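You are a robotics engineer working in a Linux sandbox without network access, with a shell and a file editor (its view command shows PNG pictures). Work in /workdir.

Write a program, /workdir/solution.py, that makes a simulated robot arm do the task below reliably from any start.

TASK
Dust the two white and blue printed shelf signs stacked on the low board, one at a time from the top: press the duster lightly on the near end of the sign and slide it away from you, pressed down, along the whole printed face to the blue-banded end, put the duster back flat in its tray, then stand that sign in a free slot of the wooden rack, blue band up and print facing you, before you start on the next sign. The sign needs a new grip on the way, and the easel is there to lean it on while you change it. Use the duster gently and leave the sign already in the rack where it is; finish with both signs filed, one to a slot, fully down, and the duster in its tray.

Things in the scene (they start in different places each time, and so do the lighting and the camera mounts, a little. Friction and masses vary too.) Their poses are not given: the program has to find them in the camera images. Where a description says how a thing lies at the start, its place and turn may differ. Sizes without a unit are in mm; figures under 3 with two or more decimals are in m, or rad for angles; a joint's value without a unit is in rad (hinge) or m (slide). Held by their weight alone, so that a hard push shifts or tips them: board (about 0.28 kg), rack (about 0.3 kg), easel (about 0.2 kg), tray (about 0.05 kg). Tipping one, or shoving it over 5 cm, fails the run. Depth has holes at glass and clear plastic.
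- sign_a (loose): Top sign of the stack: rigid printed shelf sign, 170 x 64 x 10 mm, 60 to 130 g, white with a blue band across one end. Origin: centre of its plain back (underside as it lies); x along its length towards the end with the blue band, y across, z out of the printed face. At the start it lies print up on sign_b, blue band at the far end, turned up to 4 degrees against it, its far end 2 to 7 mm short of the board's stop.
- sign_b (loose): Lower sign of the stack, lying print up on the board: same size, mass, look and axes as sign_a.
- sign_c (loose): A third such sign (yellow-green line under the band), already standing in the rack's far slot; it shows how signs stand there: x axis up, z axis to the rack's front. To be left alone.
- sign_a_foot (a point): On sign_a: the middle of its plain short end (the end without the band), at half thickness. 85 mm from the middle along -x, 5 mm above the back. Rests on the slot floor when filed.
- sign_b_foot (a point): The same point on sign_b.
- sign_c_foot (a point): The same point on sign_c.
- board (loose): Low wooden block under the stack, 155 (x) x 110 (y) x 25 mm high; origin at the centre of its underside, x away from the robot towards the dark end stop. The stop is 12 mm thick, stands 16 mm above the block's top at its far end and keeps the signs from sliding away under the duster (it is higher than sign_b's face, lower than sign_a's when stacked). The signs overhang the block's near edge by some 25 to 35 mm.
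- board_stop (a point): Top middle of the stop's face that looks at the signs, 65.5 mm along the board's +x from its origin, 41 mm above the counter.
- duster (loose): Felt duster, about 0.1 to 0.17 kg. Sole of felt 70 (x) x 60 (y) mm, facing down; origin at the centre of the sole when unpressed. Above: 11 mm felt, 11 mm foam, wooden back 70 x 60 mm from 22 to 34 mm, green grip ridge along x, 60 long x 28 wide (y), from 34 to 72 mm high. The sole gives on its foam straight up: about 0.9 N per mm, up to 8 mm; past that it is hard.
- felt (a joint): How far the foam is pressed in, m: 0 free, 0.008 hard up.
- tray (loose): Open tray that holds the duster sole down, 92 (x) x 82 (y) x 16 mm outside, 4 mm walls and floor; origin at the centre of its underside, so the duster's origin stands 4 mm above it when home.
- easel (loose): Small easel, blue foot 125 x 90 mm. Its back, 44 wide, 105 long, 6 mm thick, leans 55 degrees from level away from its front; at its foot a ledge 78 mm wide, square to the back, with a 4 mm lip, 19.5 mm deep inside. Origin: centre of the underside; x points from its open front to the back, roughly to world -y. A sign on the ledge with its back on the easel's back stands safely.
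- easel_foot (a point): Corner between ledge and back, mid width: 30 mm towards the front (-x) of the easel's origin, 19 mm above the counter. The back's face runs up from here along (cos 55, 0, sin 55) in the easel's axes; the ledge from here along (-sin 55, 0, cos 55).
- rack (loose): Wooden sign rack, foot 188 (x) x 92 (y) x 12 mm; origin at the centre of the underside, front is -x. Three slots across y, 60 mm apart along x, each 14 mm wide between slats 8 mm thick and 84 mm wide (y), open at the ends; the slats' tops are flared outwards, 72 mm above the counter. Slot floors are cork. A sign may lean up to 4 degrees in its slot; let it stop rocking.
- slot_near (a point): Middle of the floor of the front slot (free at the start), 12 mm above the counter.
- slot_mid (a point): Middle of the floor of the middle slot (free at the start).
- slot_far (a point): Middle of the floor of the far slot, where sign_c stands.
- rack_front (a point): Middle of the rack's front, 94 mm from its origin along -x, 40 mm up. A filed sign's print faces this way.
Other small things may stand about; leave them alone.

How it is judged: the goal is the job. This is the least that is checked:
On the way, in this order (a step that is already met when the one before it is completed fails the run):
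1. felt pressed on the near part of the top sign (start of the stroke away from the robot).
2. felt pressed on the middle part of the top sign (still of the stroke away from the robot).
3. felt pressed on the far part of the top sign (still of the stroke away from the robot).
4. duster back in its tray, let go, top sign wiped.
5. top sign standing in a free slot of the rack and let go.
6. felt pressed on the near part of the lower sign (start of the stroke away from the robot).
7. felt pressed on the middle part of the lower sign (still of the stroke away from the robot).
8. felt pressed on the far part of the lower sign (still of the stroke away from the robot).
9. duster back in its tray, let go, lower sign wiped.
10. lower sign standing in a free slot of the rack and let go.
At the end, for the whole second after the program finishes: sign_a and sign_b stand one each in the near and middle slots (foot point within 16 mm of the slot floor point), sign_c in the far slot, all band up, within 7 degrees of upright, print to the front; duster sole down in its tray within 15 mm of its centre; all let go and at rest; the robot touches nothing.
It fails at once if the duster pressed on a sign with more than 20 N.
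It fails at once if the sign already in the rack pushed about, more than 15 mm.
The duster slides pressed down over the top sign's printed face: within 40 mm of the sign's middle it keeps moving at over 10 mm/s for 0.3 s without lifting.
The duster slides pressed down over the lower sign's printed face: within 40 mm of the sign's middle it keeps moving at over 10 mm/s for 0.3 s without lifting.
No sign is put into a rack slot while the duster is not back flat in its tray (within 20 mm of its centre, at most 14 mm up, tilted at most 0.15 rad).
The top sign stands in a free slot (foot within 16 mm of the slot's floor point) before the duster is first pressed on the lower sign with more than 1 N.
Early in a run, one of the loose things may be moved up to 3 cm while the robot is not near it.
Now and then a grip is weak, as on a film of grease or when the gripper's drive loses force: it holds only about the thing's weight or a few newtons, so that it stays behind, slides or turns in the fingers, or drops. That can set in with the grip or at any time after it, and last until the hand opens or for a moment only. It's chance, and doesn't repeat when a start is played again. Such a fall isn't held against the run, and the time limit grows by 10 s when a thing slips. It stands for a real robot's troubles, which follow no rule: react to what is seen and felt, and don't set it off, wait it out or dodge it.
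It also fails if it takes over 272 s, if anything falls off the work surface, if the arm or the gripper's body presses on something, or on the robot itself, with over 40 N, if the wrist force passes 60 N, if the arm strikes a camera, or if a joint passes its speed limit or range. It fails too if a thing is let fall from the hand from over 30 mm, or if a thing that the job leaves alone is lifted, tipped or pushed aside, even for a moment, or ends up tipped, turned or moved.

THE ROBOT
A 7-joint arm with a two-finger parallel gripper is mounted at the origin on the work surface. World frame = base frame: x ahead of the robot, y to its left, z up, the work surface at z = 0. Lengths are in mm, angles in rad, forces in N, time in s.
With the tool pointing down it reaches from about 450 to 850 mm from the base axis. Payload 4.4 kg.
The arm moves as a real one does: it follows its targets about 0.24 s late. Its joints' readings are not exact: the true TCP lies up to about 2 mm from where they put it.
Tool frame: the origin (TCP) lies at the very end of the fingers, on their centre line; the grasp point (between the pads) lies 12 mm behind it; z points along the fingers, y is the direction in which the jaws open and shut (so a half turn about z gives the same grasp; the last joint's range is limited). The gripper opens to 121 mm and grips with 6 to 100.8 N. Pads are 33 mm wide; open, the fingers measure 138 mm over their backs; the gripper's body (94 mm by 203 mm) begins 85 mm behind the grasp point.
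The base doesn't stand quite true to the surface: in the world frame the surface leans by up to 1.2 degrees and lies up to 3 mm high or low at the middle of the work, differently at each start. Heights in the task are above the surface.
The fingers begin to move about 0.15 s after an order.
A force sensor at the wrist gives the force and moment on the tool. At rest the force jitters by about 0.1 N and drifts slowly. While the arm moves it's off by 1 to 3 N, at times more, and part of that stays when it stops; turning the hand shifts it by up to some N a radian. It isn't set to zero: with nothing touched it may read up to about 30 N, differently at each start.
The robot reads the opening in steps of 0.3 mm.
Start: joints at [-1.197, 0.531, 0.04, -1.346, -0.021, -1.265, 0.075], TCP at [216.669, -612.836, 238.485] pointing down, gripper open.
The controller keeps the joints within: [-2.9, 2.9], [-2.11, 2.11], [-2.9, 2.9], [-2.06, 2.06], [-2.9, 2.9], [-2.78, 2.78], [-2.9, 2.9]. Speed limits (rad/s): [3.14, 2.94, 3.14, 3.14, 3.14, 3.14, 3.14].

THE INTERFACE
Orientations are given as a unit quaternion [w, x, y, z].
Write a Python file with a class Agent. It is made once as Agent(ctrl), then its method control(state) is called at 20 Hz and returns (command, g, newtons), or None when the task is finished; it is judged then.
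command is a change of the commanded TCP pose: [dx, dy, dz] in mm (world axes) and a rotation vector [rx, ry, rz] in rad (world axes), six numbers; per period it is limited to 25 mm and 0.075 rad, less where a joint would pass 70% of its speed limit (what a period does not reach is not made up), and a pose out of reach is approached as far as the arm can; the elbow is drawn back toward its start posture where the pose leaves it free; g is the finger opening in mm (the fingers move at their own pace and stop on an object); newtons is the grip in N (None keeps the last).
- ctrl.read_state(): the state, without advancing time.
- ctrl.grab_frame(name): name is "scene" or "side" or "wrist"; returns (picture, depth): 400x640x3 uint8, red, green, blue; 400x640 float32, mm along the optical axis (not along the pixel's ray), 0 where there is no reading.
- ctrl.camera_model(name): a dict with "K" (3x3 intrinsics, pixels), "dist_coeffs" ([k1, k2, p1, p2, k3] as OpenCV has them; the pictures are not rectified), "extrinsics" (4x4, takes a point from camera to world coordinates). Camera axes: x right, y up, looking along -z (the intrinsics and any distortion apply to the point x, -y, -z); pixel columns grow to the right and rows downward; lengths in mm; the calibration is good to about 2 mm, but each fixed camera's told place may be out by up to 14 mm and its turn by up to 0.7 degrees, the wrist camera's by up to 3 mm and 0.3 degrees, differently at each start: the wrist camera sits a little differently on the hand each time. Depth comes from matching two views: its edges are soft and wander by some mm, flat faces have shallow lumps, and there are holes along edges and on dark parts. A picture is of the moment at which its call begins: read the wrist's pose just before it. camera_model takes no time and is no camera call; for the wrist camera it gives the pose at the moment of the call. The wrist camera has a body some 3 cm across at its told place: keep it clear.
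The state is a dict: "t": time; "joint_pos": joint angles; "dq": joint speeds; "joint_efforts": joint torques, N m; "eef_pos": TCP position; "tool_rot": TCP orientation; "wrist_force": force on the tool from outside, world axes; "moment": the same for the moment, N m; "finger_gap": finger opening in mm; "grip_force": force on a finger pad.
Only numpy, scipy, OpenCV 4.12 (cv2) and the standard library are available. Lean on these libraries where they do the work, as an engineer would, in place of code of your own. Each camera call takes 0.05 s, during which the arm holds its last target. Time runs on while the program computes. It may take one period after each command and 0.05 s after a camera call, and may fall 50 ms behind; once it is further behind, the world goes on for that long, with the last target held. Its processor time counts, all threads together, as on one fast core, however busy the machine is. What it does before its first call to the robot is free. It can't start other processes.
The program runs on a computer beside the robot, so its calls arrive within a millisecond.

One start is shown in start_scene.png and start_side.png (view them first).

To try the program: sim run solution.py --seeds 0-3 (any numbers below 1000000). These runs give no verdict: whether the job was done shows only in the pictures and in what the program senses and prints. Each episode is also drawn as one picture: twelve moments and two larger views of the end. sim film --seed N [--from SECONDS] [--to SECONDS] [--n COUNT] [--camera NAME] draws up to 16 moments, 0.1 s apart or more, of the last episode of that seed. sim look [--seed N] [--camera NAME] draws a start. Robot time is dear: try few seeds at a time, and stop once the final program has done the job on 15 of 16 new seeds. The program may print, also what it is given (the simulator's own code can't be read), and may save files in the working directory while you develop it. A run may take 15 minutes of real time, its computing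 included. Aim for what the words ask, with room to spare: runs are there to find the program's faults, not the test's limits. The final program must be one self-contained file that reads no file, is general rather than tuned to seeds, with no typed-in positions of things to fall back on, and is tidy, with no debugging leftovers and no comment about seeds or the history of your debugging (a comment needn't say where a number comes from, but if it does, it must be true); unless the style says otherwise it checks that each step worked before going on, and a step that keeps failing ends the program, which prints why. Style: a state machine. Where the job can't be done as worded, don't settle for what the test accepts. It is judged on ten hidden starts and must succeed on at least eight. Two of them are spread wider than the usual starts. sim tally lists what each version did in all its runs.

View /workdir/start_scene.png

View /workdir/start_side.png

```bash
cd /workdir; ls -la; sim --help; sim run --help; sim look --help; sim film --help; nproc; python3 --version
```

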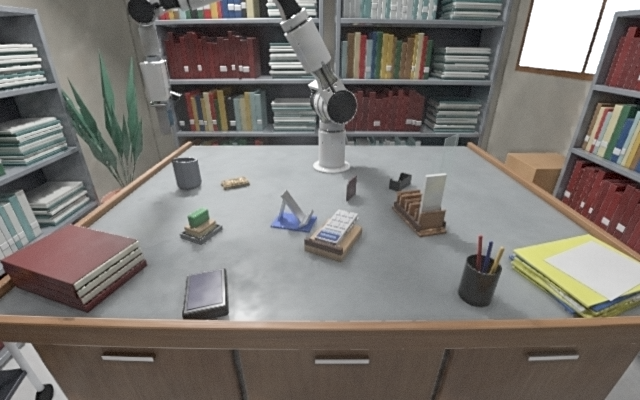

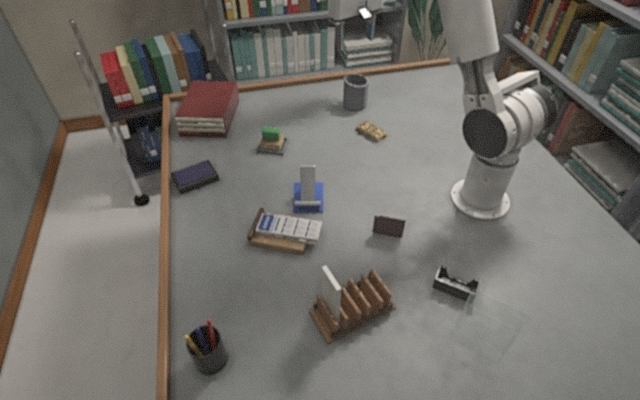

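```text
total 760
drwxr-xr-x  3 agent agent   4096 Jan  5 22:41 .
drwxr-xr-x 23 root  root    4096 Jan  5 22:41 ..
drwxr-xr-x  2 agent agent   4096 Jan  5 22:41 pics
-rw-r--r--  1 agent agent 379276 Jan  1  1970 start_scene.png
-rw-r--r--  1 agent agent 381517 Jan  1  1970 start_side.png
usage: sim [-h] {run,look,film,tally} ...

positional arguments:
  {run,look,film,tally}

options:
  -h, --help            show this help message and exit
usage: sim run [-h] [--seeds SEEDS] [--film] program

positional arguments:
  program

options:
  -h, --help     show this help message and exit
  --seeds SEEDS
  --film
usage: sim look [-h] [--seed SEED] [--camera CAMERA]

options:
  -h, --help       show this help message and exit
  --seed SEED
  --camera CAMERA
usage: sim film [-h] [--seed SEED] [--from START] [--to STOP] [--n N]
                [--camera CAMERA]

options:
  -h, --help       show this help message and exit
  --seed SEED
  --from START
  --to STOP
  --n N
  --camera CAMERA
4
Python 3.13.15
```

```bash
cd /workdir; for s in 1 2 3; do sim look --seed $s; done; sim look --seed 1 --camera wrist; ls pics; python3 -c "import matplotlib; print('mpl')"; python3 -c "import numpy, scipy, cv2; print(numpy.__version__, scipy.__version__)"
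```

```text
picture: /workdir/pics/look_1.png
picture: /workdir/pics/look_2.png
picture: /workdir/pics/look_3.png
picture: /workdir/pics/look_4.png
look_1.png
look_2.png
look_3.png
look_4.png
2.3.5 1.16.1
Traceback (most recent call last):
  File "<string>", line 1, in <module>
    import matplotlib; print('mpl')
    ^^^^^^^^^^^^^^^^^
ModuleNotFoundError: No module named 'matplotlib'
```

View /workdir/pics/look_1.png

View /workdir/pics/look_2.png

View /workdir/pics/look_3.png

View /workdir/pics/look_4.png

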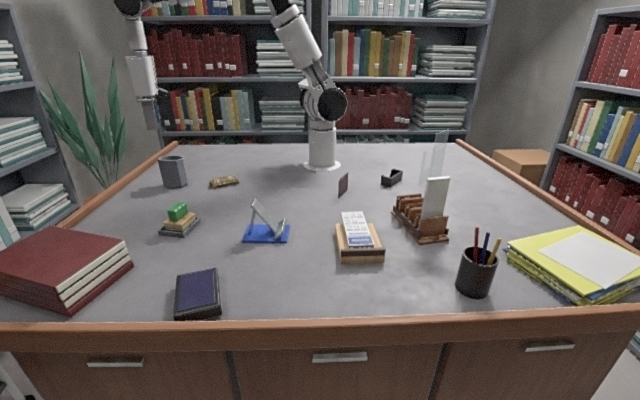

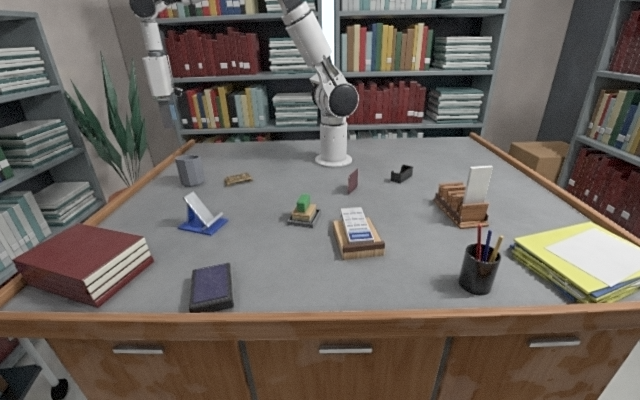

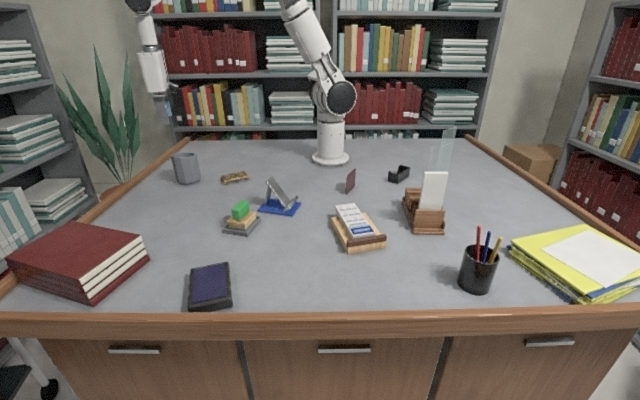

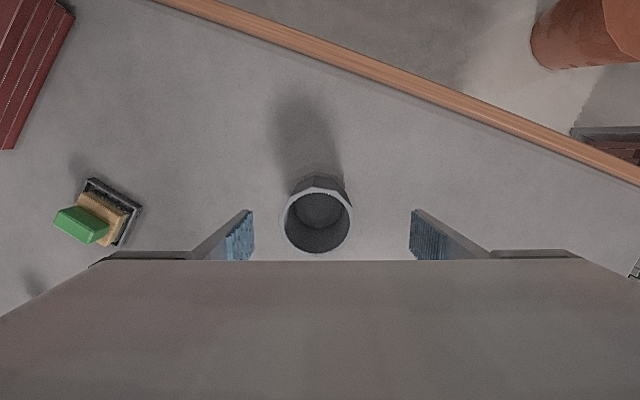

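```bash
cd /workdir; mkdir -p data dev; cat > dev/explore.py <<'E'
import numpy as np, pickle, time, os
from scipy.spatial.transform import Rotation as Rot
def R_of(s):
    w,x,y,z=s['tool_rot']; return Rot.from_quat([x,y,z,w])
class Agent:
    def __init__(s,c):
        s.c=c; s.st=c.read_state(); s.p=np.array(s.st['eef_pos']); s.R=R_of(s.st); s.log=[]; s.fr=[]; s.g=s.run(); s.gap=121
        print(s.st); print(s.R.as_matrix())
        for n in ('scene','side','wrist'): print(n,c.camera_model(n))
    def snap(s,n):
        st=s.c.read_state(); m=s.c.camera_model(n); im,d=s.c.grab_frame(n); s.fr.append(dict(name=n,st=st,m=m,im=im,d=d))
    def move(s,p,R,T):
        p0,R0=s.p.copy(),s.R; rv=(R*R0.inv()).as_rotvec(); n=int(T*20)
        for i in range(1,n+1):
            u=i/n; u=u*u*(3-2*u); pp=p0+(np.array(p)-p0)*u; RR=Rot.from_rotvec(rv*u)*R0
            c=np.r_[pp-s.p,(RR*s.R.inv()).as_rotvec()]; s.p,s.R=pp,RR; yield c
        for i in range(12): yield np.zeros(6)
        print(np.round(s.st['joint_pos'],2),np.round(s.st['eef_pos']-s.p,2),np.round((R_of(s.st)*s.R.inv()).as_rotvec(),3),np.round(s.st['wrist_force'],1))
    def run(s):
        for n in ('scene','side','wrist'): s.snap(n)
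        R0=s.R; a0=np.arctan2(s.p[1],s.p[0])
        D=lambda a,t=(0,0,0): Rot.from_rotvec(t)*Rot.from_rotvec([0,0,a-a0])*R0
        for p,R,T in [([520,-250,230],D(-.4),2),([560,50,200],D(0),1.6),([480,260,260],D(.5),1.5),([600,0,260],D(-1.57,(-.6,0,0)),3),([600,-200,250],D(0,(.6,0,0)),2.5),([640,50,200],D(0,(0,.4,0)),2)]:
            yield from s.move(p,R,T); s.snap('wrist')
        pickle.dump((s.fr,s.log),open('/workdir/data/ex_%d.pkl'%(abs(s.fr[0]['m']['extrinsics'][0][3])*1000),'wb'))
    def control(s,st):
        s.st=st; s.log.append((st,s.p.copy()))
        c=next(s.g,None)
        return None if c is None else (c,s.gap,20)
E
time sim run dev/explore.py --seeds 0-1; ls data
```

```text
seed 0: ran (17.95 s)
  peaks (forces smoothed over 0.04 s; joint_speed as a share of its limit): {'wrist_N': 1.08, 'joint_speed': 0.66}
  printed:
    {'t': 0.0, 'joint_pos': array([-1.19669803,  0.53120769,  0.04037647, -1.34582807, -0.02126867,
           -1.26502811,  0.07540924]), 'dq': array([-0.00116944, -0.0004844 , -0.00077928, -0.00049491,  0.00047797,
            0.00277668,  0.00036315]), 'joint_efforts': array([-2.59712390e-01, -4.94662613e+01, -2.14548627e+00,  1.82821156e+01,
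           -1.05778699e+00,  3.93041116e-02,  2.49239925e-02]), 'eef_pos': array([ 216.74670312, -612.78218727,  238.45866122]), 'tool_rot': array([-8.46330183e-05,  8.16517865e-01, -5.77320161e-01,  2.20860859e-05]), 'wrist_force': array([  3.3271602 ,   6.42479025, -10.7634363 ]), 'moment': array([ 0.21053521, -0.01159522,  0.05560324]), 'grip_force': 0.0, 'finger_gap': 121.002}
    [[ 3.33402862e-01 -9.42784447e-01  1.33788063e-04]
     [-9.42784455e-01 -3.33402849e-01  1.12707257e-04]
     [-6.16533280e-05 -1.63710228e-04 -9.99999985e-01]]
    scene {'K': array([[306.04833474,   0.        , 321.55562893],
           [  0.        , 306.04833474, 196.98338098],
           [  0.        ,   0.        ,   1.        ]]), 'dist_coeffs': array([-0.03903787,  0.        ,  0.        ,  0.        ,  0.        ]), 'extrinsics': array([[ 1.16175338e-02, -4.64544489e-01,  8.85473574e-01,
             1.32450007e+03],
           [ 9.99677889e-01, -1.45869953e-02, -2.07686604e-02,
            -5.31580462e+01],
           [ 2.25643656e-02,  8.85429634e-01,  4.64225390e-01,
             5.22798503e+02],
           [ 0.00000000e+00,  0.00000000e+00,  0.00000000e+00,
             1.00000000e+00]])}
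    side {'K': array([[416.90713202,   0.        , 321.54814563],
           [  0.        , 416.90713202, 199.07973829],
           [  0.        ,   0.        ,   1.        ]]), 'dist_coeffs': array([-0.00379102,  0.        ,  0.        ,  0.        ,  0.        ]), 'extrinsics': array([[-9.78683004e-01, -1.31333573e-01,  1.57895758e-01,
             6.89367234e+02],
           [ 2.03896410e-01, -7.13473202e-01,  6.70359787e-01,
             7.18709553e+02],
           [ 2.46136454e-02,  6.88264108e-01,  7.25042540e-01,
             9.06381258e+02],
           [ 0.00000000e+00,  0.00000000e+00,  0.00000000e+00,
             1.00000000e+00]])}
    wrist {'K': array([[284.99212743,   0.        , 318.63730702],
           [  0.        , 284.99212743, 197.01038946],
           [  0.        ,   0.        ,   1.        ]]), 'dist_coeffs': array([-0.03755225,  0.        ,  0.        ,  0.        ,  0.        ]), 'extrinsics': array([[-9.42524800e-01,  3.26464408e-01,  7.11898312e-02,
             2.51198145e+02],
           [-3.34134476e-01, -9.20194700e-01, -2.03950649e-01,
            -6.76069632e+02],
           [-1.07412238e-03, -2.16015521e-01,  9.76389339e-01,
             4.49982620e+02],
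           [ 0.00000000e+00,  0.00000000e+00,  0.00000000e+00,
             1.00000000e+00]])}
    [-0.51  0.38  0.18 -1.61 -0.07 -1.16  0.09] [-0.52 -0.79  0.08] [-0.001  0.    -0.001] [  2.7   6.5 -11.1]
    [ 0.02  0.38  0.18 -1.69 -0.08 -1.08  0.23] [-0.1  -0.88  0.11] [-0.    -0.    -0.001] [  2.6   6.  -10.8]
    [ 0.42  0.3   0.19 -1.64 -0.06 -1.2   0.13] [ 0.16 -0.64 -0.02] [-0.    -0.    -0.001] [  2.5   5.9 -10.7]
    [ 0.61  0.64 -0.37 -1.44 -0.37 -1.3   1.99] [0.39 0.34 0.11] [ 0.    -0.     0.001] [  3.3   6.1 -10.9]
    [-0.72  0.68  0.31 -1.16  0.34 -1.6  -0.48] [-0.06  0.55  0.41] [-0.002 -0.    -0.002] [  2.2   6.3 -10.4]
    [ 0.02  0.82  0.22 -0.96 -0.09 -1.76  0.2 ] [ 0.03 -1.13  0.38] [-0.003 -0.002 -0.002] [  2.5   5.9 -10.3]
seed 1: ran (17.95 s)
  peaks (forces smoothed over 0.04 s; joint_speed as a share of its limit): {'wrist_N': 1.08, 'joint_speed': 0.66}
  printed:
    {'t': 0.0, 'joint_pos': array([-1.1967195 ,  0.53121312,  0.04035664, -1.34583409, -0.02128001,
           -1.26500693,  0.07539758]), 'dq': array([-0.00107251, -0.00012628,  0.00101165,  0.00062937,  0.00118946,
            0.00113611, -0.00018215]), 'joint_efforts': array([ 6.89574780e-01, -4.96593722e+01, -1.77488026e+00,  1.82602975e+01,
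           -9.51962917e-01,  2.91781039e-02,  2.48244399e-02]), 'eef_pos': array([ 216.72042126, -612.79549043,  238.45442943]), 'tool_rot': array([-7.34063169e-05,  8.16511119e-01, -5.77329704e-01,  2.07900629e-05]), 'wrist_force': array([ 0.96504268, -6.10355875, -2.77492072]), 'moment': array([ 0.01992572, -0.01331743,  0.01416799]), 'grip_force': 0.0, 'finger_gap': 121.002}
    [[ 3.33380824e-01 -9.42792242e-01  1.18709930e-04]
     [-9.42792248e-01 -3.33380814e-01  9.58687061e-05]
     [-5.08086594e-05 -1.43879590e-04 -9.99999988e-01]]
    scene {'K': array([[306.04833474,   0.        , 321.55562893],
           [  0.        , 306.04833474, 196.98338098],
           [  0.        ,   0.        ,   1.        ]]), 'dist_coeffs': array([-0.03903787,  0.        ,  0.        ,  0.        ,  0.        ]), 'extrinsics': array([[ 4.28925740e-02, -4.25180956e-01,  9.04091468e-01,
             1.33873184e+03],
           [ 9.99042486e-01,  1.04438607e-02, -4.24857158e-02,
            -6.81564593e+01],
           [ 8.62191188e-03,  9.05048110e-01,  4.25221803e-01,
             4.62208255e+02],
           [ 0.00000000e+00,  0.00000000e+00,  0.00000000e+00,
             1.00000000e+00]])}
    side {'K': array([[416.90713202,   0.        , 321.54814563],
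           [  0.        , 416.90713202, 199.07973829],
           [  0.        ,   0.        ,   1.        ]]), 'dist_coeffs': array([-0.00379102,  0.        ,  0.        ,  0.        ,  0.        ]), 'extrinsics': array([[-9.70390065e-01, -1.70784180e-01,  1.70809499e-01,
             7.03556663e+02],
           [ 2.41523159e-01, -6.95172721e-01,  6.77053507e-01,
             7.43586880e+02],
           [ 3.11207582e-03,  6.98260447e-01,  7.15837037e-01,
             9.07580681e+02],
           [ 0.00000000e+00,  0.00000000e+00,  0.00000000e+00,
             1.00000000e+00]])}
    wrist {'K': array([[284.99212743,   0.        , 318.63730702],
           [  0.        , 284.99212743, 197.01038946],
           [  0.        ,   0.        ,   1.        ]]), 'dist_coeffs': array([-0.03755225,  0.        ,  0.        ,  0.        ,  0.        ]), 'extrinsics': array([[-9.42536028e-01,  3.26430366e-01,  7.11972795e-02,
             2.51170741e+02],
           [-3.34102859e-01, -9.20208257e-01, -2.03941276e-01,
            -6.76079976e+02],
           [-1.05630075e-03, -2.16009214e-01,  9.76390754e-01,
             4.49982876e+02],
           [ 0.00000000e+00,  0.00000000e+00,  0.00000000e+00,
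             1.00000000e+00]])}
    [-0.51  0.38  0.18 -1.61 -0.07 -1.16  0.09] [-0.49 -0.76  0.08] [-0.     0.    -0.001] [ 1.2 -5.8 -2.6]
    [ 0.03  0.38  0.18 -1.69 -0.08 -1.08  0.23] [-0.07 -0.86  0.12] [-0.    -0.    -0.001] [ 1.  -5.8 -2.6]
    [ 0.42  0.3   0.19 -1.64 -0.06 -1.2   0.13] [ 0.19 -0.63 -0.02] [-0.    -0.    -0.001] [ 1.1 -5.2 -2.7]
    [ 0.61  0.64 -0.37 -1.44 -0.37 -1.3   1.99] [0.41 0.35 0.12] [ 0.    -0.     0.001] [ 0.7 -5.5 -2.5]
    [-0.72  0.68  0.31 -1.16  0.34 -1.6  -0.48] [-0.03  0.56  0.42] [-0.002 -0.    -0.002] [ 1.1 -5.5 -2.9]
    [ 0.02  0.82  0.22 -0.96 -0.09 -1.76  0.2 ] [ 0.06 -1.11  0.37] [-0.003 -0.002 -0.002] [ 1.2 -5.7 -3.1]
seed 0 drawn, picture: /workdir/pics/film_2_0.png
seed 1 drawn, picture: /workdir/pics/film_2_1.png
2 run
ex_1324500.pkl
ex_1338731.pkl

real	0m16.083s
user	0m0.022s
sys	0m0.009s
```

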